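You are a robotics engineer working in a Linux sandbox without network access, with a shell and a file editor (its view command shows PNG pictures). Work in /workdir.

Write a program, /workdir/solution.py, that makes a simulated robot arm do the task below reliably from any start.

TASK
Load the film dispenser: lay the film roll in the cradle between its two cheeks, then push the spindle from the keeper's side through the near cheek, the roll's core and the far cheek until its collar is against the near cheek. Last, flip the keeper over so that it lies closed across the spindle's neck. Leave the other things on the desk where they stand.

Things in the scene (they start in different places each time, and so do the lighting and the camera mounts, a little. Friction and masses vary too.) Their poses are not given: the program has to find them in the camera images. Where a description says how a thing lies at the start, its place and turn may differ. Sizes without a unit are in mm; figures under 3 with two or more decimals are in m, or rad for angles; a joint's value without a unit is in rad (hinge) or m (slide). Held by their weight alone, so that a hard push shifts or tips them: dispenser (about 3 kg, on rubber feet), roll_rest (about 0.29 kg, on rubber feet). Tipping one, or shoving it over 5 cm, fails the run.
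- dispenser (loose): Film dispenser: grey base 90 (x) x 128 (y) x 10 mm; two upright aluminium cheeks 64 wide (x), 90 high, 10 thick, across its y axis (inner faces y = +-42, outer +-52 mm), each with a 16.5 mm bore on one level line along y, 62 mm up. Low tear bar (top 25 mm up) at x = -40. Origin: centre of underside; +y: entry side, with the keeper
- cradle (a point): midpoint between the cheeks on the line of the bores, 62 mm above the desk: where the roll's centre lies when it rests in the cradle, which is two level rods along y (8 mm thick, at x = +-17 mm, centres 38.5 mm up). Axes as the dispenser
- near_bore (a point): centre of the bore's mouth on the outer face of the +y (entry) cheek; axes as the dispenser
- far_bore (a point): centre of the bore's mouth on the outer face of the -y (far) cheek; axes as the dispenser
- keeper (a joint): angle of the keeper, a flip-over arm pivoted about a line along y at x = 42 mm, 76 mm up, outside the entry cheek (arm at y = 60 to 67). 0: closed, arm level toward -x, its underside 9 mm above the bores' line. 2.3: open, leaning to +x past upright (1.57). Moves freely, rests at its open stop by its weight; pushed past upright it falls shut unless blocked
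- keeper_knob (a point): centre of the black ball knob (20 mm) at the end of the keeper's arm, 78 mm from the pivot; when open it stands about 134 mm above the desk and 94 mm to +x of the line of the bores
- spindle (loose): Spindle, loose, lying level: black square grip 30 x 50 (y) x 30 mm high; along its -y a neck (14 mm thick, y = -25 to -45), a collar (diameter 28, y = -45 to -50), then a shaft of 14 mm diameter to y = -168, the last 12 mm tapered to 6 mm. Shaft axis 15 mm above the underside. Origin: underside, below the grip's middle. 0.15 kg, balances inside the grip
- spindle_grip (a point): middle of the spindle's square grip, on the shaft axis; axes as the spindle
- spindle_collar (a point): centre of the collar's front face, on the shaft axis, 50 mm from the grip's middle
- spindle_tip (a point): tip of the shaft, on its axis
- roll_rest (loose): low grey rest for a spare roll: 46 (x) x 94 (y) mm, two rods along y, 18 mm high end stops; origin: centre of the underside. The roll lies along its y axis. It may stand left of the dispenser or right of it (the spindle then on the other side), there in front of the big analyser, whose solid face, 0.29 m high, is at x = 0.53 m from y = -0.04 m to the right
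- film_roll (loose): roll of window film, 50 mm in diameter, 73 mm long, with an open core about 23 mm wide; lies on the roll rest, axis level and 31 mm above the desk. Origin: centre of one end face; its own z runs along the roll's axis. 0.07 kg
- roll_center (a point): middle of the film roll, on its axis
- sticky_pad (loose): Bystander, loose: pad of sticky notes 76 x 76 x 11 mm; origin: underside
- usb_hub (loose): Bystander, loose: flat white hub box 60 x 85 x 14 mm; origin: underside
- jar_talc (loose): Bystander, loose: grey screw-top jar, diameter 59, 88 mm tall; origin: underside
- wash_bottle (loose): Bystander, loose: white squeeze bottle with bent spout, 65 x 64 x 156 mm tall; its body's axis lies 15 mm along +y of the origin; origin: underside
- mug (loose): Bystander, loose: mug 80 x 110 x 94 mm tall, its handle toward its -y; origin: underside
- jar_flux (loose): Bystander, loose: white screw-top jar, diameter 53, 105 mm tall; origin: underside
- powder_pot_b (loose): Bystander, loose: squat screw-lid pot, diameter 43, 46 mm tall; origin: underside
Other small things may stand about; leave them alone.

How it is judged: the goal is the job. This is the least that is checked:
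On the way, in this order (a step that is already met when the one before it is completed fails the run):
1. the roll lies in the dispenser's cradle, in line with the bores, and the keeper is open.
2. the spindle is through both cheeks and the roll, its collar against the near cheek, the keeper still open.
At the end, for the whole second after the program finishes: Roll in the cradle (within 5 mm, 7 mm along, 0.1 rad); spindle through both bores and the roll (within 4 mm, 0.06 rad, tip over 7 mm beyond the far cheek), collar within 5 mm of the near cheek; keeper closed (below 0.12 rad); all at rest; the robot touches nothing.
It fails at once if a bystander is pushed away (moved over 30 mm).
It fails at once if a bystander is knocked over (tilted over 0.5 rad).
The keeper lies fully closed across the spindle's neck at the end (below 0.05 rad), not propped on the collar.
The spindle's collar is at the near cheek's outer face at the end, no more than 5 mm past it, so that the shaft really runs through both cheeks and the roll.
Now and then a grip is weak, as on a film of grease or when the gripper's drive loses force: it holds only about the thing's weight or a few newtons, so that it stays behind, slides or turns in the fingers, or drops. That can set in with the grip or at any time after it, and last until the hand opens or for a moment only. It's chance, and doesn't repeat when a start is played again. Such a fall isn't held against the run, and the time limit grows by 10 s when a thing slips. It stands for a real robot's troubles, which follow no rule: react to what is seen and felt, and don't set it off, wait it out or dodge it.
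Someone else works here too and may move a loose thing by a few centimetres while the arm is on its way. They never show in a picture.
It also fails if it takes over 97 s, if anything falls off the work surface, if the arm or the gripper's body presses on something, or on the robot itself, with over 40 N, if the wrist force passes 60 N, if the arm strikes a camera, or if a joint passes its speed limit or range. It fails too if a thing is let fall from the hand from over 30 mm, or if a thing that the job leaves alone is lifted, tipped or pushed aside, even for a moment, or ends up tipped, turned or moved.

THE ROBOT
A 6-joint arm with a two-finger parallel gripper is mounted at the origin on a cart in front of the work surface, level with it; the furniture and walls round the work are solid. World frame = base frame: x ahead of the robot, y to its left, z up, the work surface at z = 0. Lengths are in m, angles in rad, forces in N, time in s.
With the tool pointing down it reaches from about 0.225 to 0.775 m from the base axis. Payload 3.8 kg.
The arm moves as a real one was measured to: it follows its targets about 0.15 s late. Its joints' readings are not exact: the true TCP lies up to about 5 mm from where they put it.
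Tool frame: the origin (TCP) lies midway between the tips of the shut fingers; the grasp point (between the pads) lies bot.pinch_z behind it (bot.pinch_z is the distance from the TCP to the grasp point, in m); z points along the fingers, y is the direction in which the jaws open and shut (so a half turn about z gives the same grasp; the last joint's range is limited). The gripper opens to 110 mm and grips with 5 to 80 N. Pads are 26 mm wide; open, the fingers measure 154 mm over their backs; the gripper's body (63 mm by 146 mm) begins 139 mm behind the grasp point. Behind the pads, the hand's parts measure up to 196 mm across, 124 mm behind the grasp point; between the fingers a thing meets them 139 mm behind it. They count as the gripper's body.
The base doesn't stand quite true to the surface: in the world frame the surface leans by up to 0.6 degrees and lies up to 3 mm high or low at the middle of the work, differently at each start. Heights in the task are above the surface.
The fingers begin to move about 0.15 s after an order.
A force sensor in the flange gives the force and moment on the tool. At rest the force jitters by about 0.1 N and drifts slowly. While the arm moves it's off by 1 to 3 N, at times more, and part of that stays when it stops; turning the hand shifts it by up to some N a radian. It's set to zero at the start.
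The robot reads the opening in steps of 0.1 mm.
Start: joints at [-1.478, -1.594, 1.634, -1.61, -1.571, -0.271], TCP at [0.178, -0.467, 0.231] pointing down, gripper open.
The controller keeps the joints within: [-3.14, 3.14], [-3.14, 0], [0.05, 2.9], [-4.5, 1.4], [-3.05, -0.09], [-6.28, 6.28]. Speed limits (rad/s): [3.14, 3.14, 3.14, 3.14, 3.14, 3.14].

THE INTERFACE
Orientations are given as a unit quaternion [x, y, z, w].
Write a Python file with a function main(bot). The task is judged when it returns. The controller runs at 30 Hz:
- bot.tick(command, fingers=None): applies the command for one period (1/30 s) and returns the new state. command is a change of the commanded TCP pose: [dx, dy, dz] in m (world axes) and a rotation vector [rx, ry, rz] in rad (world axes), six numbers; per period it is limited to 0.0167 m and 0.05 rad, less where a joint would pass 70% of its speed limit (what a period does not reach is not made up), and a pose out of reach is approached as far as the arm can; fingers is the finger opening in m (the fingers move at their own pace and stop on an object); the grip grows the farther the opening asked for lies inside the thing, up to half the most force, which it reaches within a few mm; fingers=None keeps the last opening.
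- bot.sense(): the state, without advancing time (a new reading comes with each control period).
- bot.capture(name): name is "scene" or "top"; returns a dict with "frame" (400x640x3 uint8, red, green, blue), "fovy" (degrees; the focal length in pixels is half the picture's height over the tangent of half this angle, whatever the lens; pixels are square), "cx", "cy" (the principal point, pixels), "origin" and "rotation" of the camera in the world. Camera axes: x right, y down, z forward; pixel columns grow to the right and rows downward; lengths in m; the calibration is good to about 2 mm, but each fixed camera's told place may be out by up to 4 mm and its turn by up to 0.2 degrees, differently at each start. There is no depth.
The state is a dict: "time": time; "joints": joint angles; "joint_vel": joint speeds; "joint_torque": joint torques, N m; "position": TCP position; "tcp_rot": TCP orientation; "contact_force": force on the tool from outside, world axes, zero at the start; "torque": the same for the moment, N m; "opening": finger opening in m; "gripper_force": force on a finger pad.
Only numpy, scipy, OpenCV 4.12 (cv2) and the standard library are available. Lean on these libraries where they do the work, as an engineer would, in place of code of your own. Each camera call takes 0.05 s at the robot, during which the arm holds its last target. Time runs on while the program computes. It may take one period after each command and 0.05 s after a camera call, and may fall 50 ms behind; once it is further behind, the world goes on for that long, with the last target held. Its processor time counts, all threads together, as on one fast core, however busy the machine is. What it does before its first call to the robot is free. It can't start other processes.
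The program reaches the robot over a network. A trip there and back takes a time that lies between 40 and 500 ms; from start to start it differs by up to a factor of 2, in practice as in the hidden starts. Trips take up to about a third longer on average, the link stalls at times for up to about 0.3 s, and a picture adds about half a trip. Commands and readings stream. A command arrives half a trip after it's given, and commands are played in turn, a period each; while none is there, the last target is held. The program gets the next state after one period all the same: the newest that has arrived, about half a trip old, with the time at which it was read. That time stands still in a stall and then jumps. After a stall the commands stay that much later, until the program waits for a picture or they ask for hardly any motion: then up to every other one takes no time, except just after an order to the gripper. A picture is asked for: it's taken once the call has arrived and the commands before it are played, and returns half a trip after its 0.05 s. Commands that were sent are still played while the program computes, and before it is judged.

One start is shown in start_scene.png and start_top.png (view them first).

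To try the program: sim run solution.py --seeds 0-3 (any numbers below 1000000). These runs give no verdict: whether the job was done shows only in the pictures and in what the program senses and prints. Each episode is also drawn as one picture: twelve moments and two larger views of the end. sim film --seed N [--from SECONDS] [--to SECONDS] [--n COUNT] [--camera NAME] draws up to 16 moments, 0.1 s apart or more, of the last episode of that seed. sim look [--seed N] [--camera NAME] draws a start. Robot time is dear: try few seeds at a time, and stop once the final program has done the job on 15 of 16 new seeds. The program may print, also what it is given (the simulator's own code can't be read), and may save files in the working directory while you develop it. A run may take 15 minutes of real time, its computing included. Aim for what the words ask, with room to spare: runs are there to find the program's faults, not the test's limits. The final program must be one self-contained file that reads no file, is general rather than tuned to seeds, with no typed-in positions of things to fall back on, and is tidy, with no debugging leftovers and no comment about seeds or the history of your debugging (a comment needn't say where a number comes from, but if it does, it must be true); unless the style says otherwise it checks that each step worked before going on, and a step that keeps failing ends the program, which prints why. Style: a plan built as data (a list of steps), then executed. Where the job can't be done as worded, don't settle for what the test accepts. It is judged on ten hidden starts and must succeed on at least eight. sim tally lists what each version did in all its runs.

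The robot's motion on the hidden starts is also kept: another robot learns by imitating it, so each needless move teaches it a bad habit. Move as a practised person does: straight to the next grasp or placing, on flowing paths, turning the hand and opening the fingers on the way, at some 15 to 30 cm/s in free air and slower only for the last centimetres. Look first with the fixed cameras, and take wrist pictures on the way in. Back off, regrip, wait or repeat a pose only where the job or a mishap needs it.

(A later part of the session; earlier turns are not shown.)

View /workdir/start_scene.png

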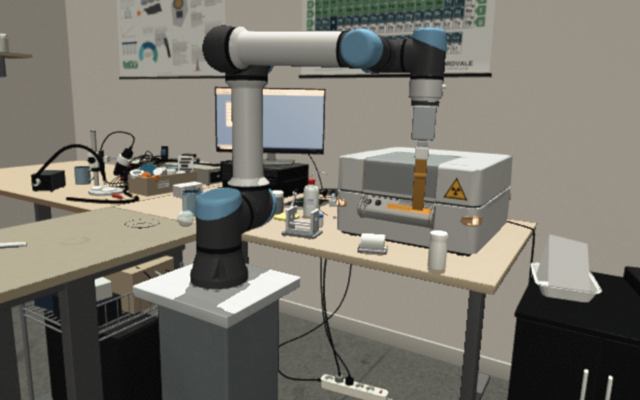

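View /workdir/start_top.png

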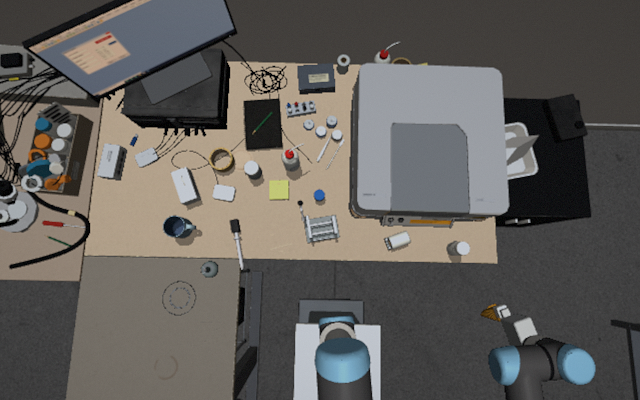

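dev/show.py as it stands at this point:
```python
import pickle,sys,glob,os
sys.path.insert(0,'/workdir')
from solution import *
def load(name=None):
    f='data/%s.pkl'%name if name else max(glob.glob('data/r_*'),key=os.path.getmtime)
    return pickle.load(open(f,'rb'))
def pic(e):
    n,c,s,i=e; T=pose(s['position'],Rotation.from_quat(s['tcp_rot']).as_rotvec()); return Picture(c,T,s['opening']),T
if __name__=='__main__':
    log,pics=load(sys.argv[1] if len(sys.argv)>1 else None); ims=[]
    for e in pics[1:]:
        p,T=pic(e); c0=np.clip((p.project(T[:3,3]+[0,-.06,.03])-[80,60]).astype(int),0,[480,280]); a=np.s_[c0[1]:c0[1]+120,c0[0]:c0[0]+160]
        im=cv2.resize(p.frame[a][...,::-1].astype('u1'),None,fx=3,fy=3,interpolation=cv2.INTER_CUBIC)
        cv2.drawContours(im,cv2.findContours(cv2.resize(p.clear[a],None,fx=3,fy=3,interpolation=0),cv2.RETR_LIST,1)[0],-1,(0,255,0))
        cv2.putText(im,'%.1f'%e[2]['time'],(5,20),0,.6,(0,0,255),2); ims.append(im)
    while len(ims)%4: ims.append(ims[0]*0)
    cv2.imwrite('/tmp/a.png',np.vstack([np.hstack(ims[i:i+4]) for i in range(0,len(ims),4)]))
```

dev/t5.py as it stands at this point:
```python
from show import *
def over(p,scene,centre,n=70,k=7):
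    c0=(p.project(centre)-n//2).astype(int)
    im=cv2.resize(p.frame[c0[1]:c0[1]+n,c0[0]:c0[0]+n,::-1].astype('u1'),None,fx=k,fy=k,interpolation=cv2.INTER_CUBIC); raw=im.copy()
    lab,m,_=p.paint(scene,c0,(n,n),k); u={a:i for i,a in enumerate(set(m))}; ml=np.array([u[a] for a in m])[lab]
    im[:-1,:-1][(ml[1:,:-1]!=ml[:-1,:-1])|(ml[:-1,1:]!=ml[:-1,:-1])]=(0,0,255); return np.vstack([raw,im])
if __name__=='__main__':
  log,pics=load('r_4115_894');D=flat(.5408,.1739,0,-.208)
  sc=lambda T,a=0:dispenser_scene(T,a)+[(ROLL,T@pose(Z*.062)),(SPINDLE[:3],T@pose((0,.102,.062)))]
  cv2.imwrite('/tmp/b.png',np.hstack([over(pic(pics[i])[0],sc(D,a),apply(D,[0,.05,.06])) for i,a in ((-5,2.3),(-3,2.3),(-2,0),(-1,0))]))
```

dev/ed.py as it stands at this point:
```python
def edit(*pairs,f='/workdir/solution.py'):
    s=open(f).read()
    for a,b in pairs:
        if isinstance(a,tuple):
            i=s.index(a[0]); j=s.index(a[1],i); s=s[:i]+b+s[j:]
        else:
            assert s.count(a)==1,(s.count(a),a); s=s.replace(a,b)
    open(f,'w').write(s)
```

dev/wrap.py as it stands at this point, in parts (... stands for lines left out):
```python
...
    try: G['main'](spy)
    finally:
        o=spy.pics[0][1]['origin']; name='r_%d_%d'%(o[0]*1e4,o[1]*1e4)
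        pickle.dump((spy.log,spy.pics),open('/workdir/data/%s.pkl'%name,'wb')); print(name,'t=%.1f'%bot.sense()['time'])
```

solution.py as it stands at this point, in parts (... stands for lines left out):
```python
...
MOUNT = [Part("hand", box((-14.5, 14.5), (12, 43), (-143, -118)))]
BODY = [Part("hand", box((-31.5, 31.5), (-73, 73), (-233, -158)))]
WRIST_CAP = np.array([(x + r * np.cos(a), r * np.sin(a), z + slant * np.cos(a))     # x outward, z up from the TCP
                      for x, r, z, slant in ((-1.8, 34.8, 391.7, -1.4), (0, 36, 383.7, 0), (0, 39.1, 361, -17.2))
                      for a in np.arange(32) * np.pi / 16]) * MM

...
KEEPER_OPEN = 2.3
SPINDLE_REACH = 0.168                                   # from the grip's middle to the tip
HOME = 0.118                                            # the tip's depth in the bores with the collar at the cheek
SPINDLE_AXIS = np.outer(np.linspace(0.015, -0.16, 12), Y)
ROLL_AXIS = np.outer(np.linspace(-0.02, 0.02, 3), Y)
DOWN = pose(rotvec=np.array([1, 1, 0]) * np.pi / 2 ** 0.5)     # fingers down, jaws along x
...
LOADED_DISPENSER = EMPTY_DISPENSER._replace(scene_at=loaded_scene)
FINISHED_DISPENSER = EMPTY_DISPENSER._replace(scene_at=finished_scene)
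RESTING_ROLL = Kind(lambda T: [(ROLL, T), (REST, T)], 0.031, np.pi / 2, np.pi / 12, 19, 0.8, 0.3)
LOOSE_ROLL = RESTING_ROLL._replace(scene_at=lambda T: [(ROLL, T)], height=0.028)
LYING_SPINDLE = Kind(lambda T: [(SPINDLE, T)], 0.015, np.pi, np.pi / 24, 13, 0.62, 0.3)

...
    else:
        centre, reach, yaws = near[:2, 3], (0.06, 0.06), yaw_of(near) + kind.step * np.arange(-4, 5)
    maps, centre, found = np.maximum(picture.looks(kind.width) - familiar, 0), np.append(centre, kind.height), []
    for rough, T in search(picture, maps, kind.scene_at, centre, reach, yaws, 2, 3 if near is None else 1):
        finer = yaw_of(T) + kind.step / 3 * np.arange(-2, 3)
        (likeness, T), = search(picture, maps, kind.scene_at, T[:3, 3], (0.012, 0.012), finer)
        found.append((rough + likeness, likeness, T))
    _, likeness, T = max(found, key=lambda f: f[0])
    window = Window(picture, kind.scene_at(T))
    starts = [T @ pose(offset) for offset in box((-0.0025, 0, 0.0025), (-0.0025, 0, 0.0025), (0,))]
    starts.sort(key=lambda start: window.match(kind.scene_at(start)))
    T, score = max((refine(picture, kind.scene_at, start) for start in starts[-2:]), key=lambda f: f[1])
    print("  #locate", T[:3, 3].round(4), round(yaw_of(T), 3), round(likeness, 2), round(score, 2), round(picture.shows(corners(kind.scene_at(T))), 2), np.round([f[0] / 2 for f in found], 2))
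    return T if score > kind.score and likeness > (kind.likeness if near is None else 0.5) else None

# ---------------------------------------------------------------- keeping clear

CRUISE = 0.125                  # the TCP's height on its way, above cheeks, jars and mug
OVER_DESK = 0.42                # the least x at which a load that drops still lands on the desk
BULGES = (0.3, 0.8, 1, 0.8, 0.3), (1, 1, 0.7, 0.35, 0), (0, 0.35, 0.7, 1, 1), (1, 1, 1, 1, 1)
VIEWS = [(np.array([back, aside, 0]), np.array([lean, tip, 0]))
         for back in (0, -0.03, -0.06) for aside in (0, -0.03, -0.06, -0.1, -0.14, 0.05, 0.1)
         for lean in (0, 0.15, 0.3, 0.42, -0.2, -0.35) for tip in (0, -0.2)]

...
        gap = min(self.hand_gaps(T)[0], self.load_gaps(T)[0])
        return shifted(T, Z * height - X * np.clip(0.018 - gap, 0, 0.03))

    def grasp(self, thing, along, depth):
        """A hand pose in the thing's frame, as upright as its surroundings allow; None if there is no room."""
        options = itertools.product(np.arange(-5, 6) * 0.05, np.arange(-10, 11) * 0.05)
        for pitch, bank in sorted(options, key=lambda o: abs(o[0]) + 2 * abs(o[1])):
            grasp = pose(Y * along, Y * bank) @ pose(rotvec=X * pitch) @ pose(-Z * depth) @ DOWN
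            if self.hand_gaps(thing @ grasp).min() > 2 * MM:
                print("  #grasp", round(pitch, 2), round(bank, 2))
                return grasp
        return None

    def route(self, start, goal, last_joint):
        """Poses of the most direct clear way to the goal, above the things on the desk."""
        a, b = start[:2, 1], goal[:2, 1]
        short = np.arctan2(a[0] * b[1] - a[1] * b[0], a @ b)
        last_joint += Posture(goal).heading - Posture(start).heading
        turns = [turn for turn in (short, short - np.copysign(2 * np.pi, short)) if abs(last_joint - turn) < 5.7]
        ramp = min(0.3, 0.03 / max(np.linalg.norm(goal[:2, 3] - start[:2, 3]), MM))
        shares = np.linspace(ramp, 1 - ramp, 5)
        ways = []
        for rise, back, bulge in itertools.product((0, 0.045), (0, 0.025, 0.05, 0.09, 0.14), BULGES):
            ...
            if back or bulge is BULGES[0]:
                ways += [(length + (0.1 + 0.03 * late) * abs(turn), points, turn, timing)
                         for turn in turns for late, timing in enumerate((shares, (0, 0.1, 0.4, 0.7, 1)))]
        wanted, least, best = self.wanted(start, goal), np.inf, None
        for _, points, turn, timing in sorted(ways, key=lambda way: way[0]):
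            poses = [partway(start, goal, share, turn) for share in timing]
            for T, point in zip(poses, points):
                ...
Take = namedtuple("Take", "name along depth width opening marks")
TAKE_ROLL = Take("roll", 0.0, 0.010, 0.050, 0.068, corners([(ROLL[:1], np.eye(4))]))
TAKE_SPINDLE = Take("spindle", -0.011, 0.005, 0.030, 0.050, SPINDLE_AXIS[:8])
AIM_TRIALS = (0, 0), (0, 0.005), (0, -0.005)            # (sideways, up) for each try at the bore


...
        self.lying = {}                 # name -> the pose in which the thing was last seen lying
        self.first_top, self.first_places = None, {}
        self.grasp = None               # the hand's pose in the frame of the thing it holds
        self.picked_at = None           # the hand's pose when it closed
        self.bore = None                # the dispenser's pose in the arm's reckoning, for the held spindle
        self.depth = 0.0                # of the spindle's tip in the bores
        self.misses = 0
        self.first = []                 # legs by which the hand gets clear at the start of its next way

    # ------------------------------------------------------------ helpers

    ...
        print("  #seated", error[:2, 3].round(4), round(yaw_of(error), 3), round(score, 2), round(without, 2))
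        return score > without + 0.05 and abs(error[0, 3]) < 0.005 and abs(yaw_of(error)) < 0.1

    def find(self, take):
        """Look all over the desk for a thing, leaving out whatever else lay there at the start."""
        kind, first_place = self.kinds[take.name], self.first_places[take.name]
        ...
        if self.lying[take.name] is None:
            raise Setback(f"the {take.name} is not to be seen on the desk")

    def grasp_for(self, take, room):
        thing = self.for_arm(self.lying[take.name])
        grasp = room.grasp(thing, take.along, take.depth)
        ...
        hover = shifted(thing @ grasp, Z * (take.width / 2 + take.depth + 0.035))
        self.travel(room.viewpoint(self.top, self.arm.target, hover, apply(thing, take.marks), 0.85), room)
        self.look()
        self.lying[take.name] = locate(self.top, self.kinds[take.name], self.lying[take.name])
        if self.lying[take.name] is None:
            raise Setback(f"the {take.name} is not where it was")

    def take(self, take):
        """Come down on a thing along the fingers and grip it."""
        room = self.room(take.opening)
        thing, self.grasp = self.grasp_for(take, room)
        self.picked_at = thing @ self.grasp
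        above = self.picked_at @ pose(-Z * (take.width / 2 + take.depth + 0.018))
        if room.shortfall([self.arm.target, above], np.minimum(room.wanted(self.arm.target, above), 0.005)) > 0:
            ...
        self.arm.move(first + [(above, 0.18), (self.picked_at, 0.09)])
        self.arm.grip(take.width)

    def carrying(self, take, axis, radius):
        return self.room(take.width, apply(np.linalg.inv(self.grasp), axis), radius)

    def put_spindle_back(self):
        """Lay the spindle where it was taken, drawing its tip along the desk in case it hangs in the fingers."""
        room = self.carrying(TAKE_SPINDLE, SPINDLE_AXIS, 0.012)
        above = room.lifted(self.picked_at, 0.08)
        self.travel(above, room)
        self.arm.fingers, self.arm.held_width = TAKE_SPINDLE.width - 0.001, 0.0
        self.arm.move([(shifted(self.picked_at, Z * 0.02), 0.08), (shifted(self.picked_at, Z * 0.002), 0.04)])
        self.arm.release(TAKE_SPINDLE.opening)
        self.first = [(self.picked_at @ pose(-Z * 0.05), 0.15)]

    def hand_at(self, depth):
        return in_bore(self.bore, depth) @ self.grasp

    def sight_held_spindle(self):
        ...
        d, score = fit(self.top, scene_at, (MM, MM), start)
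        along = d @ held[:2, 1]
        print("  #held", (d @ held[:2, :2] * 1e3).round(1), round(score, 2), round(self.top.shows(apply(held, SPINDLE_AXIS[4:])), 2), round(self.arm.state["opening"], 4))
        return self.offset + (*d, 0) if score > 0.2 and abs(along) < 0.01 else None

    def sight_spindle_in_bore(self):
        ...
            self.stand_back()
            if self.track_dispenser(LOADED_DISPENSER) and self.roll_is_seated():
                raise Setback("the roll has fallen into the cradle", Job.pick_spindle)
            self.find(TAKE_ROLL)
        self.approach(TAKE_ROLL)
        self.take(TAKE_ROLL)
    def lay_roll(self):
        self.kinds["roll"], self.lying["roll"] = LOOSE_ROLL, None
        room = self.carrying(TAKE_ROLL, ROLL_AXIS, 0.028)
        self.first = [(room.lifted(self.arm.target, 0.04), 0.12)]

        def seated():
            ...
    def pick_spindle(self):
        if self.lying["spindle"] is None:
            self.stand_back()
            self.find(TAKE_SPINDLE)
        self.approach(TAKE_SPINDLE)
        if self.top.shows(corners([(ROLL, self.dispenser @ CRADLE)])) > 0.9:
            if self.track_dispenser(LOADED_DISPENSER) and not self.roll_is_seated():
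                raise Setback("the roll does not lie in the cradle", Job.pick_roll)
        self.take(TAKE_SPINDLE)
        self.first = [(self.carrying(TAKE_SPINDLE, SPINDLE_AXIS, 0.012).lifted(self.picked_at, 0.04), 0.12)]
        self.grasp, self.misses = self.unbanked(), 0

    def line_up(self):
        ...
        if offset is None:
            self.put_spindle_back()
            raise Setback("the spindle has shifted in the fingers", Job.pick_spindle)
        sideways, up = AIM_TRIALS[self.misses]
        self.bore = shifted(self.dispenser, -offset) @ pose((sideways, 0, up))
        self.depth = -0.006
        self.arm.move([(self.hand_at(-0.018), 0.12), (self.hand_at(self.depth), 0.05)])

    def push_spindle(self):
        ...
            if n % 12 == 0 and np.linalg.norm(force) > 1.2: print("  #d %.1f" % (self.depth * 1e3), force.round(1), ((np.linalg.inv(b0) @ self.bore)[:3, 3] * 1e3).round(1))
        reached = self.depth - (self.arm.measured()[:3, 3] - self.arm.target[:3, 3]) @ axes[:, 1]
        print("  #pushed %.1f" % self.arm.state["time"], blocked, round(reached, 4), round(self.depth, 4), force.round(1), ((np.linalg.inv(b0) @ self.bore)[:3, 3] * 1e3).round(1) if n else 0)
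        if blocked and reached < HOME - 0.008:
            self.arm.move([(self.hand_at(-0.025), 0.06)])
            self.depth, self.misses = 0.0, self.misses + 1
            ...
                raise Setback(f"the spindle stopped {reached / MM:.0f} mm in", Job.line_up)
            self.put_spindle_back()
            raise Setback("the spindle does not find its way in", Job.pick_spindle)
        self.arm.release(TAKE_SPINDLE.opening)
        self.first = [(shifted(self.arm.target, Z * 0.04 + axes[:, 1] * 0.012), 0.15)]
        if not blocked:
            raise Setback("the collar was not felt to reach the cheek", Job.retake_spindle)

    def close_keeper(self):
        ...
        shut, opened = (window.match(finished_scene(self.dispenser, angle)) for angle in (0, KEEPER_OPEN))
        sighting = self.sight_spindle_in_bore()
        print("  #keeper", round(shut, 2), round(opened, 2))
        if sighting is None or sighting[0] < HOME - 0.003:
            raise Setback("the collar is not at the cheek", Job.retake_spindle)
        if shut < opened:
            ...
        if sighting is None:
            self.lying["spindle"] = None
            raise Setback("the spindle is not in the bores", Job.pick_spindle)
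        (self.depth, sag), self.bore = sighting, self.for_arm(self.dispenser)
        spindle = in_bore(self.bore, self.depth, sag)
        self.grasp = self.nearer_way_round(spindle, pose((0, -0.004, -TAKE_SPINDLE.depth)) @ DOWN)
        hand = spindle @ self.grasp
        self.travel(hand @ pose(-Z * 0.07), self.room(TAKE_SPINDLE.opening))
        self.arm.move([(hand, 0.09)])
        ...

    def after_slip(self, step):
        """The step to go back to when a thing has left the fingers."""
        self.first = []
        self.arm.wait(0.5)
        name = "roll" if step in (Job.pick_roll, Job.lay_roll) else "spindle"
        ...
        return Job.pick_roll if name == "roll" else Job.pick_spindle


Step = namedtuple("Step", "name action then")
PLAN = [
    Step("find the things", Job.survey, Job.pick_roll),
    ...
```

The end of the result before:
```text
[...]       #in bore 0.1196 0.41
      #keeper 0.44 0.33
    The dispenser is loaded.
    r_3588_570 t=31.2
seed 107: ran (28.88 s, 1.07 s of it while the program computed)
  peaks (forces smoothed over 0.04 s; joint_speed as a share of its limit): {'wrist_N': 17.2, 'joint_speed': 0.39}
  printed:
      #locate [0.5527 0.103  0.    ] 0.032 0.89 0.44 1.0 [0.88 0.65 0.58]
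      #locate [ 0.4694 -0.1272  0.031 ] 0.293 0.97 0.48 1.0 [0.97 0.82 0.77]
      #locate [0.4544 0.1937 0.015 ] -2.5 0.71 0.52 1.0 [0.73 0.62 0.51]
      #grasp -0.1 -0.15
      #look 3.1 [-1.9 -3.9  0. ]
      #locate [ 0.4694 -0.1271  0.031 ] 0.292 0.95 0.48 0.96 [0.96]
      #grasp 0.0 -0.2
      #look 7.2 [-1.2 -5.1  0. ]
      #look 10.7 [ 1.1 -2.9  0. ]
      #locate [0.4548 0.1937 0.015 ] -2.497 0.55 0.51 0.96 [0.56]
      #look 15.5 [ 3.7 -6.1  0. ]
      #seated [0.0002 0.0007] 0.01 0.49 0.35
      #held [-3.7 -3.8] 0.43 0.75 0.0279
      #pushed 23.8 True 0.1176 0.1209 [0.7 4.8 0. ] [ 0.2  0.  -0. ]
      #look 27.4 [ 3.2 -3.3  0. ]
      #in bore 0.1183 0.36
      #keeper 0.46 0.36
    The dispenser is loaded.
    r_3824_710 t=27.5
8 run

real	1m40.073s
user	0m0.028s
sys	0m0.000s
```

```bash
cd /workdir; python3 - <<'E'
import sys; sys.path.insert(0,'dev')
from show import *
for n,t,p in (('r_4057_729',2.5,(.4322,-.0841,.015)),('r_3808_722',12.5,(.469,-.1435,.015)),('r_3932_1038',8.1,(.5485,.3984,.015))):
    log,pics=load(n); print([(round(s['time'],2),round(np.linalg.norm(s['position']-p),3)) for c,f,s in log if abs(s['time']-t)<.1][::2])
log,pics=load('r_4057_729')
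for c,f,s in log[::2]:
    if 14<s['time']<15.7 or 19.9<s['time']<21.5 or 26<s['time']<27.5: print(round(s['time'],2),np.round(s['position'],4),round(f,3),round(s['opening'],4),round(s['gripper_force'],1),np.round(s['contact_force'],1))
E
cat > dev/t8.py <<'E'
from show import *
from t5 import over
ims=[]
for n in ('r_3808_722','r_3932_1038','r_3831_593','r_3771_939'):
    log,pics=load(n); i=[k for k,e in enumerate(pics) if e[0]=='scene'][-1]; p,T=pic(pics[i-1]); q,_=pic(pics[i])
    S=min((T@np.linalg.inv(pose((0,-.011,-.005))@DOWN@h) for h in (np.eye(4),HALF_TURN)),key=lambda S:-S[1,1])
    ims.append(np.vstack([over(p,[(SPINDLE,S)],apply(S,-Y*.11),60,7),over(q,[(SPINDLE,S)],apply(S,-Y*.11),60,7)[420:]]))
cv2.imwrite('/tmp/b.png',np.hstack(ims))
E
python3 dev/t8.py
```

View /tmp/b.png

```text
[(2.42, np.float64(0.247)), (2.5, np.float64(0.233)), (2.56, np.float64(0.223))]
[(12.41, np.float64(0.271)), (12.48, np.float64(0.253)), (12.56, np.float64(0.236))]
[(8.03, np.float64(0.211)), (8.06, np.float64(0.209)), (8.14, np.float64(0.205))]
14.05 [ 0.4227 -0.0644  0.0797] 0.05 0.05 0.0 [ 0.1  0.6 -0. ]
14.11 [ 0.4195 -0.0698  0.0719] 0.05 0.05 0.0 [2.6 0.3 0. ]
14.18 [ 0.4162 -0.0754  0.0631] 0.05 0.05 0.0 [ 0.2 -1.1 -0.8]
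14.24 [ 0.4135 -0.08    0.0548] 0.05 0.05 0.0 [ 0.9 -0.4  0.9]
14.28 [ 0.4122 -0.0821  0.0499] 0.05 0.05 0.0 [ 0.2  0.9 -0.2]
14.38 [ 0.4103 -0.085   0.0393] 0.05 0.05 0.0 [ 0.4 -0.7 -0.2]
14.43 [ 0.4099 -0.0855  0.0353] 0.05 0.05 0.0 [-0.  -0.4  0.1]
14.48 [ 0.4096 -0.0859  0.0303] 0.05 0.05 0.0 [ 0.7 -0.4 -0.1]
14.58 [ 0.4095 -0.0861  0.0232] 0.05 0.05 0.0 [ 0.6  0.1 -0.3]
14.64 [ 0.4094 -0.0861  0.0192] 0.018 0.05 0.0 [ 0.   0.4 -0.2]
14.71 [ 0.4093 -0.0861  0.0153] 0.018 0.05 0.0 [-0.6  0.1 -0.1]
14.78 [ 0.4093 -0.0861  0.0127] 0.018 0.05 0.0 [-0.2 -0.3  1. ]
14.81 [ 0.4092 -0.0861  0.0118] 0.018 0.05 0.0 [ 0.  -0.6  0.3]
14.91 [ 0.4093 -0.0861  0.0105] 0.018 0.05 0.0 [-0.4 -0.1 -0.2]
14.97 [ 0.4093 -0.0861  0.0102] 0.018 0.0409 0.0 [-0.2 -0.3  0.3]
15.04 [ 0.4093 -0.0862  0.0101] 0.018 0.0277 40.0 [-0.4 -0.   2.6]
15.09 [ 0.4093 -0.0862  0.0101] 0.018 0.0277 40.0 [-1.1  0.2  3.3]
15.18 [ 0.4093 -0.0862  0.0101] 0.018 0.0277 40.0 [-1.6  0.3  3.7]
15.23 [ 0.4094 -0.0862  0.0101] 0.018 0.0281 17.3 [-0.3 -0.6  0.9]
15.32 [ 0.4093 -0.0862  0.0101] 0.018 0.0291 9.9 [ 0.2 -0.5 -0.3]
15.38 [ 0.4092 -0.0861  0.0104] 0.018 0.0291 9.7 [ 0.1 -0.3 -0.5]
15.44 [ 0.4092 -0.086   0.0117] 0.018 0.0289 9.7 [-0.2  0.4 -1. ]
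15.5 [ 0.4092 -0.086   0.0141] 0.018 0.0288 9.7 [-0.8  0.2 -1.5]
15.57 [ 0.4091 -0.086   0.0193] 0.018 0.0281 9.7 [ 0.1  0.1 -0.5]
15.63 [ 0.4092 -0.086   0.0247] 0.018 0.0269 9.6 [ 1.1  0.5 -1.5]
19.95 [ 0.3742 -0.0888  0.087 ] 0.05 0.05 0.0 [-0.1 -0.2  0.2]
19.99 [ 0.3789 -0.0888  0.0815] 0.05 0.05 0.0 [-0.8  0.1  0.4]
20.08 [ 0.3891 -0.0887  0.0692] 0.05 0.05 0.0 [ 1.  -0.4  0. ]
20.15 [ 0.3956 -0.0886  0.0606] 0.05 0.05 0.0 [ 0.7 -0.8 -0.3]
20.2 [ 0.3996 -0.0885  0.0544] 0.05 0.05 0.0 [ 1.7 -0.2  0.2]
20.27 [ 0.4033 -0.0884  0.0467] 0.05 0.05 0.0 [0.7 0.1 0.4]
20.27 [ 0.4033 -0.0884  0.0467] 0.05 0.05 0.0 [0.7 0.1 0.4]
20.42 [ 0.4065 -0.0883  0.0317] 0.05 0.05 0.0 [-0.1 -0.6  0.3]
20.45 [ 0.4066 -0.0882  0.0289] 0.05 0.05 0.0 [ 0.3 -0.2 -0.9]
20.54 [ 0.4069 -0.0882  0.0244] 0.05 0.05 0.0 [-0.7 -0.7  0.9]
20.62 [ 0.4071 -0.0883  0.0201] 0.018 0.05 0.0 [-0.3 -0.1  0.6]
20.68 [ 0.4071 -0.0883  0.0173] 0.018 0.05 0.0 [-0.1  0.   0.1]
20.76 [ 0.407  -0.0883  0.0135] 0.018 0.05 0.0 [-0.1  0.9 -0.3]
20.82 [ 0.407  -0.0882  0.0118] 0.018 0.05 0.0 [-0.4  0.4 -0.2]
20.88 [ 0.407  -0.0882  0.0109] 0.018 0.05 0.0 [ 0.2  0.1 -0.1]
20.95 [ 0.407  -0.0882  0.0103] 0.018 0.05 0.0 [-0.3  0.6  0.1]
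21.02 [ 0.407  -0.0883  0.0101] 0.018 0.0358 0.0 [-0.3 -0.   0.6]
21.08 [ 0.4071 -0.0883  0.0101] 0.018 0.0271 40.0 [-0.2  0.7  2. ]
21.13 [ 0.4071 -0.0883  0.0101] 0.018 0.0271 40.0 [-0.6  0.7  2.4]
21.19 [ 0.4071 -0.0883  0.0101] 0.018 0.0271 40.0 [-0.9  0.7  2.6]
21.29 [ 0.4071 -0.0883  0.01  ] 0.018 0.0293 6.5 [0.2 0.2 0.5]
21.35 [ 0.407  -0.0882  0.0101] 0.018 0.0295 4.8 [-0.4  0.5 -0.5]
21.4 [ 0.407  -0.0882  0.0105] 0.018 0.0295 4.6 [ 0.1  0.1 -0.9]
21.46 [ 0.4069 -0.0882  0.0117] 0.018 0.0295 4.6 [ 0.1  0.4 -0.9]
26.02 [ 0.3713 -0.0899  0.088 ] 0.05 0.05 0.0 [-0.3 -0.2  0.3]
26.05 [ 0.375  -0.0899  0.0836] 0.05 0.05 0.0 [-1.5  0.3  1.4]
26.15 [ 0.3849 -0.0898  0.0717] 0.05 0.05 0.0 [-0.4  0.4  0.8]
26.21 [ 0.3903 -0.0898  0.0648] 0.05 0.05 0.0 [-0.4 -0.1  0.1]
26.27 [ 0.3959 -0.0897  0.0568] 0.05 0.05 0.0 [-0.3 -0.1  0. ]
26.34 [ 0.4001 -0.0897  0.0491] 0.05 0.05 0.0 [ 2.2 -0.6  1. ]
26.41 [ 0.4026 -0.0896  0.042 ] 0.05 0.05 0.0 [1.8 0.8 1. ]
26.48 [ 0.4038 -0.0895  0.0354] 0.05 0.05 0.0 [0.5 0.  0.8]
26.55 [ 0.4044 -0.0895  0.0284] 0.05 0.05 0.0 [ 0.8 -0.9  0.7]
26.58 [ 0.4046 -0.0895  0.0255] 0.05 0.05 0.0 [-0.1 -1.   0.7]
26.64 [ 0.4046 -0.0895  0.0208] 0.05 0.05 0.0 [-0.2 -0.7  0.6]
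26.73 [ 0.4046 -0.0895  0.0154] 0.018 0.05 0.0 [0.2 0.8 0.1]
26.81 [ 0.4046 -0.0895  0.0123] 0.018 0.05 0.0 [-0.3  0.  -0.2]
26.87 [ 0.4047 -0.0895  0.0111] 0.018 0.05 0.0 [0.1 0.5 0.1]
26.92 [ 0.4047 -0.0895  0.0106] 0.018 0.05 0.0 [-0.5 -0.2  0.5]
26.92 [ 0.4047 -0.0895  0.0106] 0.018 0.05 0.0 [-0.5 -0.2  0.5]
27.08 [ 0.4047 -0.0895  0.0101] 0.018 0.0271 40.0 [-0.7  0.6  2.2]
27.13 [ 0.4048 -0.0895  0.0101] 0.018 0.0271 40.0 [-1.1  0.6  2.5]
27.2 [ 0.4047 -0.0895  0.0101] 0.018 0.0271 40.0 [-1.   0.8  2.7]
27.27 [ 0.4047 -0.0895  0.0101] 0.018 0.0271 40.0 [-0.9  0.5  2.9]
27.33 [ 0.4047 -0.0895  0.0101] 0.018 0.0271 40.0 [-1.   0.4  3. ]
27.39 [ 0.4047 -0.0895  0.0101] 0.018 0.0271 40.0 [-1.   0.8  2.4]
27.48 [ 0.4046 -0.0895  0.0103] 0.018 0.0271 40.0 [-0.2  0.2 -1.4]
```

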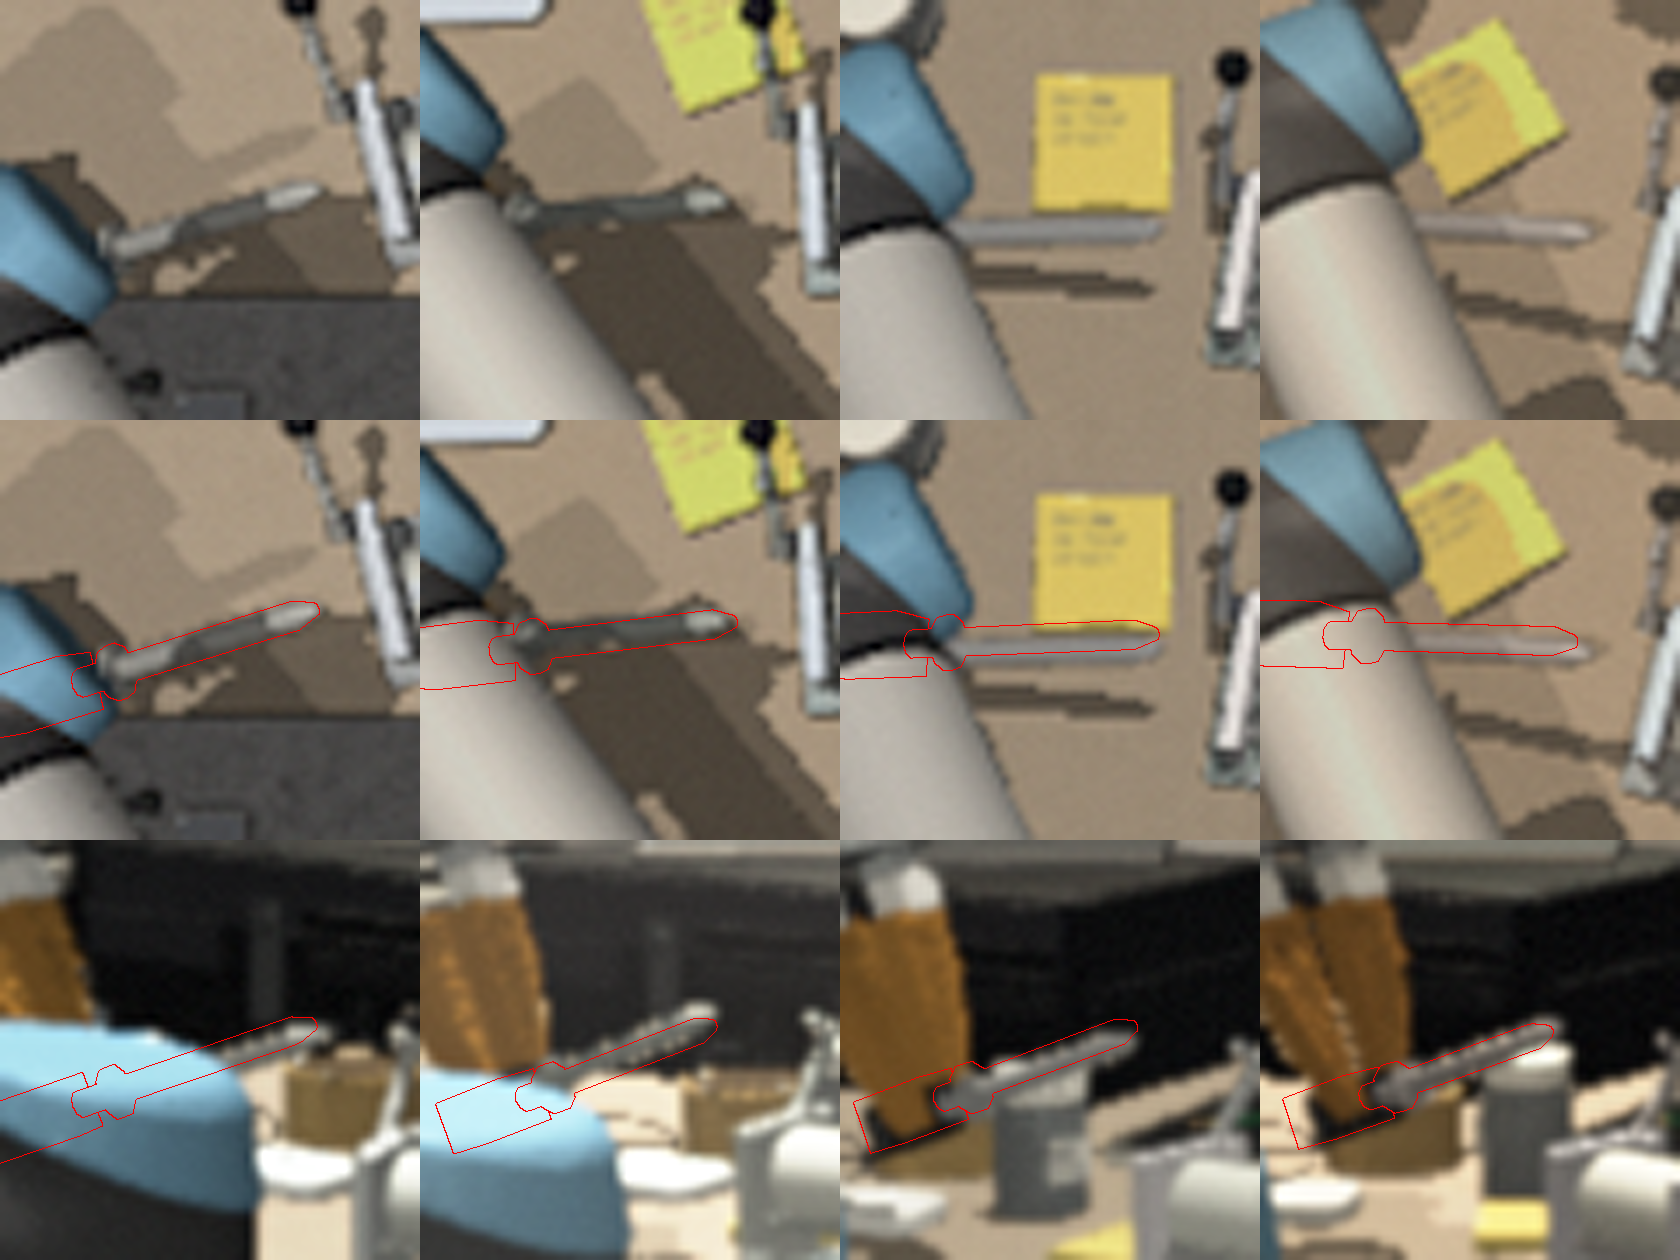

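```bash
cd /workdir; python3 - <<'E'
import sys; sys.path.insert(0,'dev')
from ed import edit
edit(
("((-1.8, 34.8, 391.7, -1.4), (0, 36, 383.7, 0), (0, 39.1, 361, -17.2))","((0, 34.8, 391.7, -1.4), (2, 36, 383.7, 0), (2, 39.1, 361, -17.2))"),
("height=0.028)","height=0.026)"),
(('    for rough, T in search(picture, maps, kind.scene_at, centre','    print("  #locate"'),'''    for rough, T in search(picture, maps, kind.scene_at, centre, reach, yaws, 2, 3 if near is None else 1):
        finer = yaw_of(T) + kind.step / 3 * np.arange(-2, 3)
        (likeness, T), = search(picture, maps, kind.scene_at, T[:3, 3], (0.012, 0.012), finer)
        window = Window(picture, kind.scene_at(T))
        starts = [T @ pose(offset) for offset in box((-0.0025, 0, 0.0025), (-0.0025, 0, 0.0025), (0,))]
        starts = sorted(((window.match(kind.scene_at(start)), start) for start in starts), key=lambda s: -s[0])
        found.append((2 * likeness + rough + starts[0][0], likeness, starts[:2]))
    _, likeness, starts = max(found, key=lambda f: f[0])
    T, score = max((refine(picture, kind.scene_at, start) for _, start in starts), key=lambda f: f[1])
'''),
(('''    def grasp(self, thing''','''    def route('''),'''    def grasp(self, thing, along, depth):
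        """A hand pose in the thing's frame, as upright as its surroundings allow; None if there is no room."""
        options = itertools.product(np.arange(-5, 6) * 0.05, np.arange(-10, 11) * 0.05)
        widest, best = -0.008, None
        for pitch, bank in sorted(options, key=lambda o: abs(o[0]) + 2 * abs(o[1])):
            grasp = pose(Y * along, Y * bank) @ pose(rotvec=X * pitch) @ pose(-Z * depth) @ DOWN
            lowest = apply(thing @ grasp, self.hand)[:, 2].min()
            grasp = grasp @ pose(-Z * max(TIP_CLEARANCE - lowest, 0))
            gap = self.hand_gaps(thing @ grasp).min()
            if gap > widest:
                widest, best = gap, grasp
            if gap > 2 * MM:
                break
        print("  #grasp", round(pitch, 2), round(bank, 2))
        return best

'''),
("OVER_DESK = 0.42 ","TIP_CLEARANCE = 0.0065          # the least height of a fingertip above the desk\nOVER_DESK = 0.42 "),
('''        ramp = min(0.3, 0.03 / max(np.linalg.norm(goal[:2, 3] - start[:2, 3]), MM))
''','''        wanted, least, best = self.wanted(start, goal), np.inf, None
        span = np.linalg.norm(goal[:2, 3] - start[:2, 3])
        if span < 0.07 and abs(short) < 0.8 and short in turns and self.shortfall([start, goal], wanted) == 0:
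            return [goal]
        ramp = 0.03 / max(span, 0.1)
'''),
('''        wanted, least, best = self.wanted(start, goal), np.inf, None
        for _, points''','''        for _, points'''),
("aside in (0, -0.03, -0.06, -0.1, -0.14, 0.05, 0.1)","aside in (0, -0.03, -0.06, -0.1, 0.05, 0.1)"),
(('''    def find(self, take):''','''    def grasp_for'''),'''    def sight(self, take):
        """Find a thing in the latest picture, near where it should be if that is known, else anywhere."""
        kind, first_place, familiar = self.kinds[take.name], self.first_places[take.name], 0.0
        if first_place is not None:                     # leave out whatever else lay on the desk at the start
            familiar = self.first_top.looks(kind.width)
            outline = cv2.convexHull(self.top.pixels(corners(kind.scene_at(first_place))))
            cv2.fillConvexPoly(familiar, outline, (0, 0, 0))
            cv2.polylines(familiar, [outline], True, (0, 0, 0), 5)
        self.lying[take.name] = locate(self.top, kind, self.lying[take.name], familiar)
        if self.lying[take.name] is None:
            raise Setback(f"the {take.name} is not to be seen")

'''),
('''        self.lying[take.name] = locate(self.top, self.kinds[take.name], self.lying[take.name])
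        if self.lying[take.name] is None:
            raise Setback(f"the {take.name} is not where it was")
''','''        self.sight(take)
'''),
("self.find(TAKE_ROLL)","self.sight(TAKE_ROLL)"),("self.find(TAKE_SPINDLE)","self.sight(TAKE_SPINDLE)"),
(('''        self.picked_at = thing @ self.grasp''','''    def carrying'''),'''        hand = thing @ self.grasp
        above = hand @ pose(-Z * (take.width / 2 + take.depth + 0.018))
        way = [above]
        if room.shortfall([self.arm.target, above], np.minimum(room.wanted(self.arm.target, above), 0.005)) > 0:
            way = room.route(self.arm.target, above, self.arm.state["joints"][5])
        self.arm.move([(T, 0.18) for T in way] + [(hand, 0.09)])
        self.arm.grip(take.width)

'''),
("        self.picked_at = None           # the hand's pose when it closed\n",""),
(".lifted(self.picked_at, 0.04), 0.12)]",".lifted(self.arm.target, 0.04), 0.12)]"),
("self.grasp, self.misses = self.unbanked(), 0","self.grasp = self.unbanked()"),
(('''    def put_spindle_back''','''    def hand_at'''),'''    def put_spindle_back(self):
        """Lay the spindle where it was taken, in a light grip that lets it turn level if it hangs."""
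        room = self.carrying(TAKE_SPINDLE, SPINDLE_AXIS, 0.012)
        place, grasp = self.grasp_for(TAKE_SPINDLE, self.room(TAKE_SPINDLE.opening))
        hand = place @ (grasp if grasp[0, 1] * self.grasp[0, 1] > 0 else grasp @ HALF_TURN)
        self.travel(room.lifted(hand, 0.08), room)
        self.arm.held_width = 0.0
        self.arm.move([(shifted(hand, Z * 0.02), 0.08), (shifted(hand, Z * 0.003), 0.04)], TAKE_SPINDLE.width - 0.001)
        self.arm.release(TAKE_SPINDLE.opening)
        self.first = [(hand @ pose(-Z * 0.05), 0.15)]

'''),
("        return self.offset + (*d, 0) if score > 0.2 and abs(along) < 0.01 else None",
'''        if score < 0.15 or abs(along) > 0.012:
            return None
        return self.offset + (*(d - along / 2 * held[:2, 1]), 0)   # the picture is less sure along the shaft'''),
("AIM_TRIALS = (0, 0), (0, 0.005), (0, -0.005)            # (sideways, up) for each try at the bore","AIM_HEIGHTS = 0, 0.005, -0.0025, 0.0025                 # for each try at the bore"),
('''        sideways, up = AIM_TRIALS[self.misses]
        self.bore = shifted(self.dispenser, -offset) @ pose((sideways, 0, up))
        self.depth = -0.006
''','''        self.bore = shifted(self.dispenser, Z * AIM_HEIGHTS[self.misses] - offset)
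        self.depth = -0.007
'''),
(('''        if blocked and reached < HOME - 0.008:''','''        self.arm.release(TAKE_SPINDLE.opening)
        self.first = [(shifted(self.arm.target, Z * 0.04 +'''),'''        if blocked and reached < HOME - 0.016:
            self.arm.move([(self.hand_at(-0.025), 0.06)])
            self.misses += 1
            if self.misses == 2:
                self.put_spindle_back()
            raise Setback(f"the spindle has stopped {reached / MM:.0f} mm in",
                          Job.pick_spindle if self.misses == 2 else Job.line_up)
'''),
("        if not blocked:\n","        if not blocked or reached < HOME - 0.007:\n"),
('''        (self.depth, sag), self.bore = sighting, self.for_arm(self.dispenser)
''','''        (self.depth, sag), self.bore = sighting, self.for_arm(self.dispenser)
        if self.depth > HOME - COLLAR_PLAY:
            raise Setback("the spindle is home after all", Job.close_keeper)
'''),
("sighting[0] < HOME - 0.003:","sighting[0] < HOME - COLLAR_PLAY:"),
("SPINDLE_AXIS = ","COLLAR_PLAY = 0.003                                     # any farther out, the collar props the keeper\nSPINDLE_AXIS = "),
(('''        self.first = []
        self.arm.wait(0.5)''','''Step = namedtuple'''),'''        fell_from = shifted(self.arm.measured() @ np.linalg.inv(self.grasp), self.offset)
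        self.first = []
        self.arm.wait(0.4)
        if step in (Job.push_spindle, Job.retake_spindle):
            self.arm.release(TAKE_SPINDLE.opening)
            self.first = [(shifted(self.arm.target, Z * 0.05), 0.15)]
            return Job.retake_spindle
        name = "roll" if step in (Job.pick_roll, Job.lay_roll) else "spindle"
        below = flat(*fell_from[:2, 3], self.kinds[name].height, yaw_of(fell_from))
        self.lying[name] = below if fell_from[2, 3] < 0.09 and distance(below, self.dispenser) > 0.12 else None
        return Job.pick_roll if name == "roll" else Job.pick_spindle


'''),
)
E
cat > dev/inj.py <<'E'
import json, numpy as np
exec(open('/workdir/dev/wrap.py').read())
MODES=json.load(open('/workdir/dev/modes.json'))
class Inj(Spy):
    n=0; mode=None; done=False; active=0
    def capture(s,n):
        c=Spy.capture(s,n)
        if s.mode is None:
            o=c['origin']; s.mode=MODES['r_%d_%d'%(o[0]*1e4,o[1]*1e4)]; print('MODE',s.mode)
            if s.mode[0]=='aim': G['AIM_HEIGHTS']=s.mode[1]
        return c
    def tick(s,c,f=None):
        if s.mode[0] in('roll','spindle') and not s.done:
            what,t,dur,ask=s.mode; deep={'roll':.038,'spindle':.018}[what]
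            if abs(f-deep)<1e-6 or (s.n and what=='roll' and f<.048):
                s.n+=1
                if t*30<=s.n<(t+dur)*30:
                    if not s.active: print('INJECT',s.b.sense()['time'],np.round(s.b.sense()['position'],3))
                    s.active=1; f=ask
            elif s.n: s.done=True
        return Spy.tick(s,c,f)
Spy0=Spy
def main(bot):
    spy=Inj(bot)
    try: G['main'](spy)
    finally:
        o=spy.pics[0][1]['origin']; name='i_%d_%d'%(o[0]*1e4,o[1]*1e4)
        pickle.dump((spy.log,spy.pics),open('/workdir/data/%s.pkl'%name,'wb')); print(name,'t=%.1f'%bot.sense()['time'])
E
cat > dev/modes.json <<'E'
{"r_3771_939":["roll",1.7,0.4,0.053],"r_3684_1040":["spindle",2.0,0.4,0.034],"r_3831_593":["spindle",1.2,0.25,0.02995],"r_3824_710":["aim",[0.009,0.009,0,0]]}
E
sim run dev/inj.py --seeds 100,101,104,107 > /tmp/o1.txt; grep -v '#grasp 0.0 0.0\|#track' /tmp/o1.txt
```

```text
seed 100: ran (41.06 s, 1.5 s of it while the program computed)
  peaks (forces smoothed over 0.04 s; joint_speed as a share of its limit): {'wrist_N': 12.62, 'joint_speed': 0.44}
  printed:
    MODE ['roll', 1.7, 0.4, 0.053]
      #locate [0.5386 0.1135 0.    ] -0.229 0.88 0.41 1.0 [1.48 0.96 0.82]
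      #locate [0.5242 0.4489 0.031 ] 0.101 0.94 0.5 1.0 [1.62 1.42 1.19]
      #locate [ 0.4342 -0.1864  0.015 ] 0.325 0.92 0.55 1.0 [1.57 1.17 1.21]
      #look 4.8 [-3.1 -9.9  0. ]
      #locate [0.5244 0.4492 0.031 ] 0.102 0.94 0.49 0.99 [1.67]
    INJECT 8.225 [0.524 0.379 0.124]
    lay the roll in the cradle: the thing has left the fingers
      #look 11.0 [-2.8 -5.8  0. ]
      #seated [-0.0035 -0.0027] 0.042 0.4 0.41
      #locate [0.5195 0.2546 0.026 ] -0.274 0.97 0.49 1.0 [1.69 0.99 1.13]
      #look 12.8 [-4.2 -6.8  0. ]
      #locate [0.5186 0.255  0.026 ] -0.273 0.97 0.48 1.0 [1.68]
      #look 17.2 [-2.6 -6.7  0. ]
      #look 21.4 [-4.3 -5.7  0. ]
      #locate [ 0.4344 -0.188   0.015 ] 0.326 0.61 0.48 0.42 [1.14]
      #seated [0.0004 0.0018] -0.002 0.48 0.35
      #look 26.6 [-1.4 -9.4  0. ]
      #seated [0.0007 0.0018] -0.002 0.47 0.34
      #held [-1.4 -5.3] 0.39 0.62 0.0277
      #d 33.3 [ 2.8  0.9 -1. ] [ 0.2  0.  -0. ]
      #d 47.8 [ 1.9  0.6 -1.1] [ 0.8  0.  -0.1]
      #d 115.4 [ 2.6  1.3 -1. ] [ 1.2  0.  -0.1]
      #d 117.1 [ 2.5  0.6 -0.5] [ 1.8  0.  -0.1]
      #d 118.9 [ 1.1  0.8 -0.5] [ 2.2  0.  -0.1]
      #d 122.9 [ 0.2  1.1 -0.6] [ 2.2  0.  -0.1]
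      #d 124.9 [ 0.3  4.6 -1.1] [ 2.2  0.  -0.2]
      #pushed 36.0 True 0.1224 0.1249 [ 0.3  5.4 -1.3] [ 2.2  0.  -0.2]
      #look 39.6 [ 0.4 -6.3  0. ]
      #in bore 0.1197 0.33
      #keeper 0.44 0.37
    The dispenser is loaded.
    i_3771_939 t=39.6
seed 101: ran (24.76 s, 1.91 s of it while the program computed)
  peaks (forces smoothed over 0.04 s; joint_speed as a share of its limit): {'wrist_N': 2.62, 'joint_speed': 0.34}
  printed:
    MODE ['spindle', 2.0, 0.4, 0.034]
      #locate [0.4527 0.1252 0.    ] 0.109 0.9 0.39 1.0 [1.53 0.95 0.98]
      #locate [0.4521 0.4849 0.031 ] -0.003 0.97 0.53 1.0 [1.65 1.3  1.14]
      #locate [ 0.4926 -0.1436  0.015 ] -0.445 0.87 0.63 1.0 [1.6  1.15 0.91]
      #look 5.0 [-2.  -4.4 -0. ]
      #locate [0.4521 0.4846 0.031 ] -0.003 0.93 0.5 0.88 [1.65]
      #look 10.0 [-2.1  0.9  0. ]
      #grasp 0.0 -0.3
      #look 14.0 [-2.3  0.9  0. ]
      #locate [ 0.4932 -0.1437  0.015 ] -0.453 0.66 0.47 0.56 [1.22]
      #seated [ 0.0001 -0.0006] 0.002 0.45 0.32
      #grasp 0.15 -0.25
    INJECT 17.2667 [ 0.458 -0.005  0.125]
    line the spindle up with the bores: the thing has left the fingers
      #look 19.8 [-0.2 -1.8  0. ]
      #locate [ 0.6472 -0.0547  0.015 ] 1.508 0.53 0.12 1.0 [0.89 0.81 0.81]
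    pick up the spindle: the spindle is not to be seen
      #look 20.9 [-0.9 -2.3  0. ]
      #locate [ 0.7202 -0.0549  0.015 ] 1.568 0.49 0.15 1.0 [0.74 0.84 0.8 ]
    pick up the spindle: the spindle is not to be seen
      #look 22.0 [-0.9 -2.3  0. ]
      #locate [ 0.647  -0.0536  0.015 ] 1.591 0.52 0.12 1.0 [0.89 0.85 0.81]
    pick up the spindle: the spindle is not to be seen
      #look 23.1 [-0.9 -2.3  0. ]
      #locate [ 0.5683 -0.1163  0.015 ] -0.241 0.5 0.01 1.0 [0.79 0.75 0.77]
    pick up the spindle: the spindle is not to be seen
    Stopping: 'pick up the spindle' has failed 4 times.
    i_3684_1040 t=23.4
seed 104: ran (29.44 s, 1.31 s of it while the program computed)
  peaks (forces smoothed over 0.04 s; joint_speed as a share of its limit): {'wrist_N': 14.19, 'joint_speed': 0.36}
  printed:
    MODE ['spindle', 1.2, 0.25, 0.02995]
      #locate [0.5325 0.0974 0.    ] -0.181 0.87 0.42 1.0 [1.49 0.9  0.89]
      #locate [ 0.4432 -0.1884  0.031 ] 0.21 0.97 0.52 1.0 [1.66 1.37 1.15]
      #locate [0.5184 0.4712 0.015 ] 0.317 0.91 0.54 1.0 [1.6  1.05 0.97]
      #look 3.2 [-6.3 -0.5  0. ]
      #locate [ 0.4434 -0.1882  0.031 ] 0.209 0.82 0.41 0.98 [1.44]
      #grasp -0.05 0.0
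      #look 7.5 [-7.  -2.1  0. ]
      #look 11.9 [-1.5 -4.4  0. ]
      #locate [0.5179 0.4722 0.015 ] 0.32 0.87 0.5 0.98 [1.57]
      #seated [ 0.0011 -0.0019] 0.009 0.47 0.31
    INJECT 14.3917 [0.526 0.463 0.04 ]
      #look 15.6 [-4.4 -3.9 -0. ]
      #seated [ 0.0013 -0.0019] 0.017 0.47 0.31
      #held [-2.   0.5] 0.4 0.75 0.0279
      #d 33.3 [2.8 0.2 0. ] [ 0.3 -0.   0. ]
      #d 48.9 [ 2.5  0.2 -0.5] [0.8 0.  0. ]
      #d 115.6 [ 2.5  0.5 -0.2] [1.4 0.  0. ]
      #d 117.4 [ 2.3  0.3 -0.2] [2. 0. 0.]
      #d 119.3 [ 1.6  0.  -0.3] [2.3 0.  0. ]
      #d 121.3 [ 0.6  1.3 -0.1] [2.4 0.  0. ]
      #pushed 24.4 True 0.119 0.122 [ 0.5  5.  -0.3] [2.4 0.  0. ]
      #look 27.9 [-2.6 -2.2  0. ]
      #in bore 0.1195 0.27
      #keeper 0.43 0.36
    The dispenser is loaded.
    i_3831_593 t=28.1
seed 107: ran (48.46 s, 1.54 s of it while the program computed)
  peaks (forces smoothed over 0.04 s; joint_speed as a share of its limit): {'wrist_N': 16.36, 'joint_speed': 0.41}
  printed:
    MODE ['aim', [0.009, 0.009, 0, 0]]
      #locate [0.5527 0.103  0.    ] 0.032 0.89 0.44 1.0 [1.53 0.97 0.85]
      #locate [ 0.4694 -0.1272  0.031 ] 0.293 0.97 0.48 1.0 [1.65 1.32 1.19]
      #locate [0.4544 0.1937 0.015 ] -2.5 0.71 0.52 1.0 [1.3  1.07 0.79]
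      #grasp -0.1 -0.15
      #look 3.4 [-3.2 -2.5  0. ]
      #locate [ 0.4694 -0.1272  0.031 ] 0.292 0.95 0.49 0.96 [1.68]
      #grasp -0.05 -0.2
      #look 7.7 [-3.2 -3.9  0. ]
      #look 11.3 [-1.3 -2.8 -0. ]
      #locate [0.4544 0.1936 0.015 ] -2.497 0.64 0.51 0.96 [1.15]
      #look 16.1 [ 2.  -6.9 -0. ]
      #seated [ 0.0002 -0.0013] 0.012 0.47 0.33
      #held [-2.6 -0.3] 0.39 0.75 0.0272
      #d 1.8 [ 0.1  3.8 -0.4] [0. 0. 0.]
      #pushed 18.9 True -0.0003 0.0042 [ 0.4  4.8 -0.3] [0. 0. 0.]
    push the spindle home: the spindle has stopped -0 mm in
      #look 21.0 [ 1.2 -9.8  0. ]
      #seated [-0.    -0.002] 0.007 0.47 0.31
      #held [-1.9  2. ] 0.43 0.75 0.0271
      #pushed 24.0 True 0.001 0.0058 [-0.1  5.8  0.2] [0. 0. 0.]
    push the spindle home: the spindle has stopped 1 mm in
      #look 30.6 [-1.2  1.2  0. ]
      #locate [0.4531 0.1927 0.015 ] -2.521 0.66 0.5 0.96 [1.21]
      #look 35.5 [ 2.2 -6.8  0. ]
      #seated [-0.0002 -0.0022] 0.001 0.48 0.33
      #held [-4.4 -4.2] 0.36 0.75 0.0272
      #d 116.1 [-1.1  0.9  0.5] [-0.  0.  0.]
      #d 118.1 [-1.   4.5  0.8] [-0.1 -0.   0. ]
      #pushed 43.5 True 0.1156 0.1181 [-1.1  5.3  1.1] [-0.1 -0.   0. ]
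      #look 47.0 [ 1.  -3.3  0. ]
      #in bore 0.1186 0.34
      #keeper 0.43 0.34
    The dispenser is loaded.
    i_3824_710 t=47.1
seed 100 drawn, picture: /workdir/pics/film_40_100.png
seed 101 drawn, picture: /workdir/pics/film_40_101.png
seed 104 drawn, picture: /workdir/pics/film_40_104.png
seed 107 drawn, picture: /workdir/pics/film_40_107.png
4 run
```

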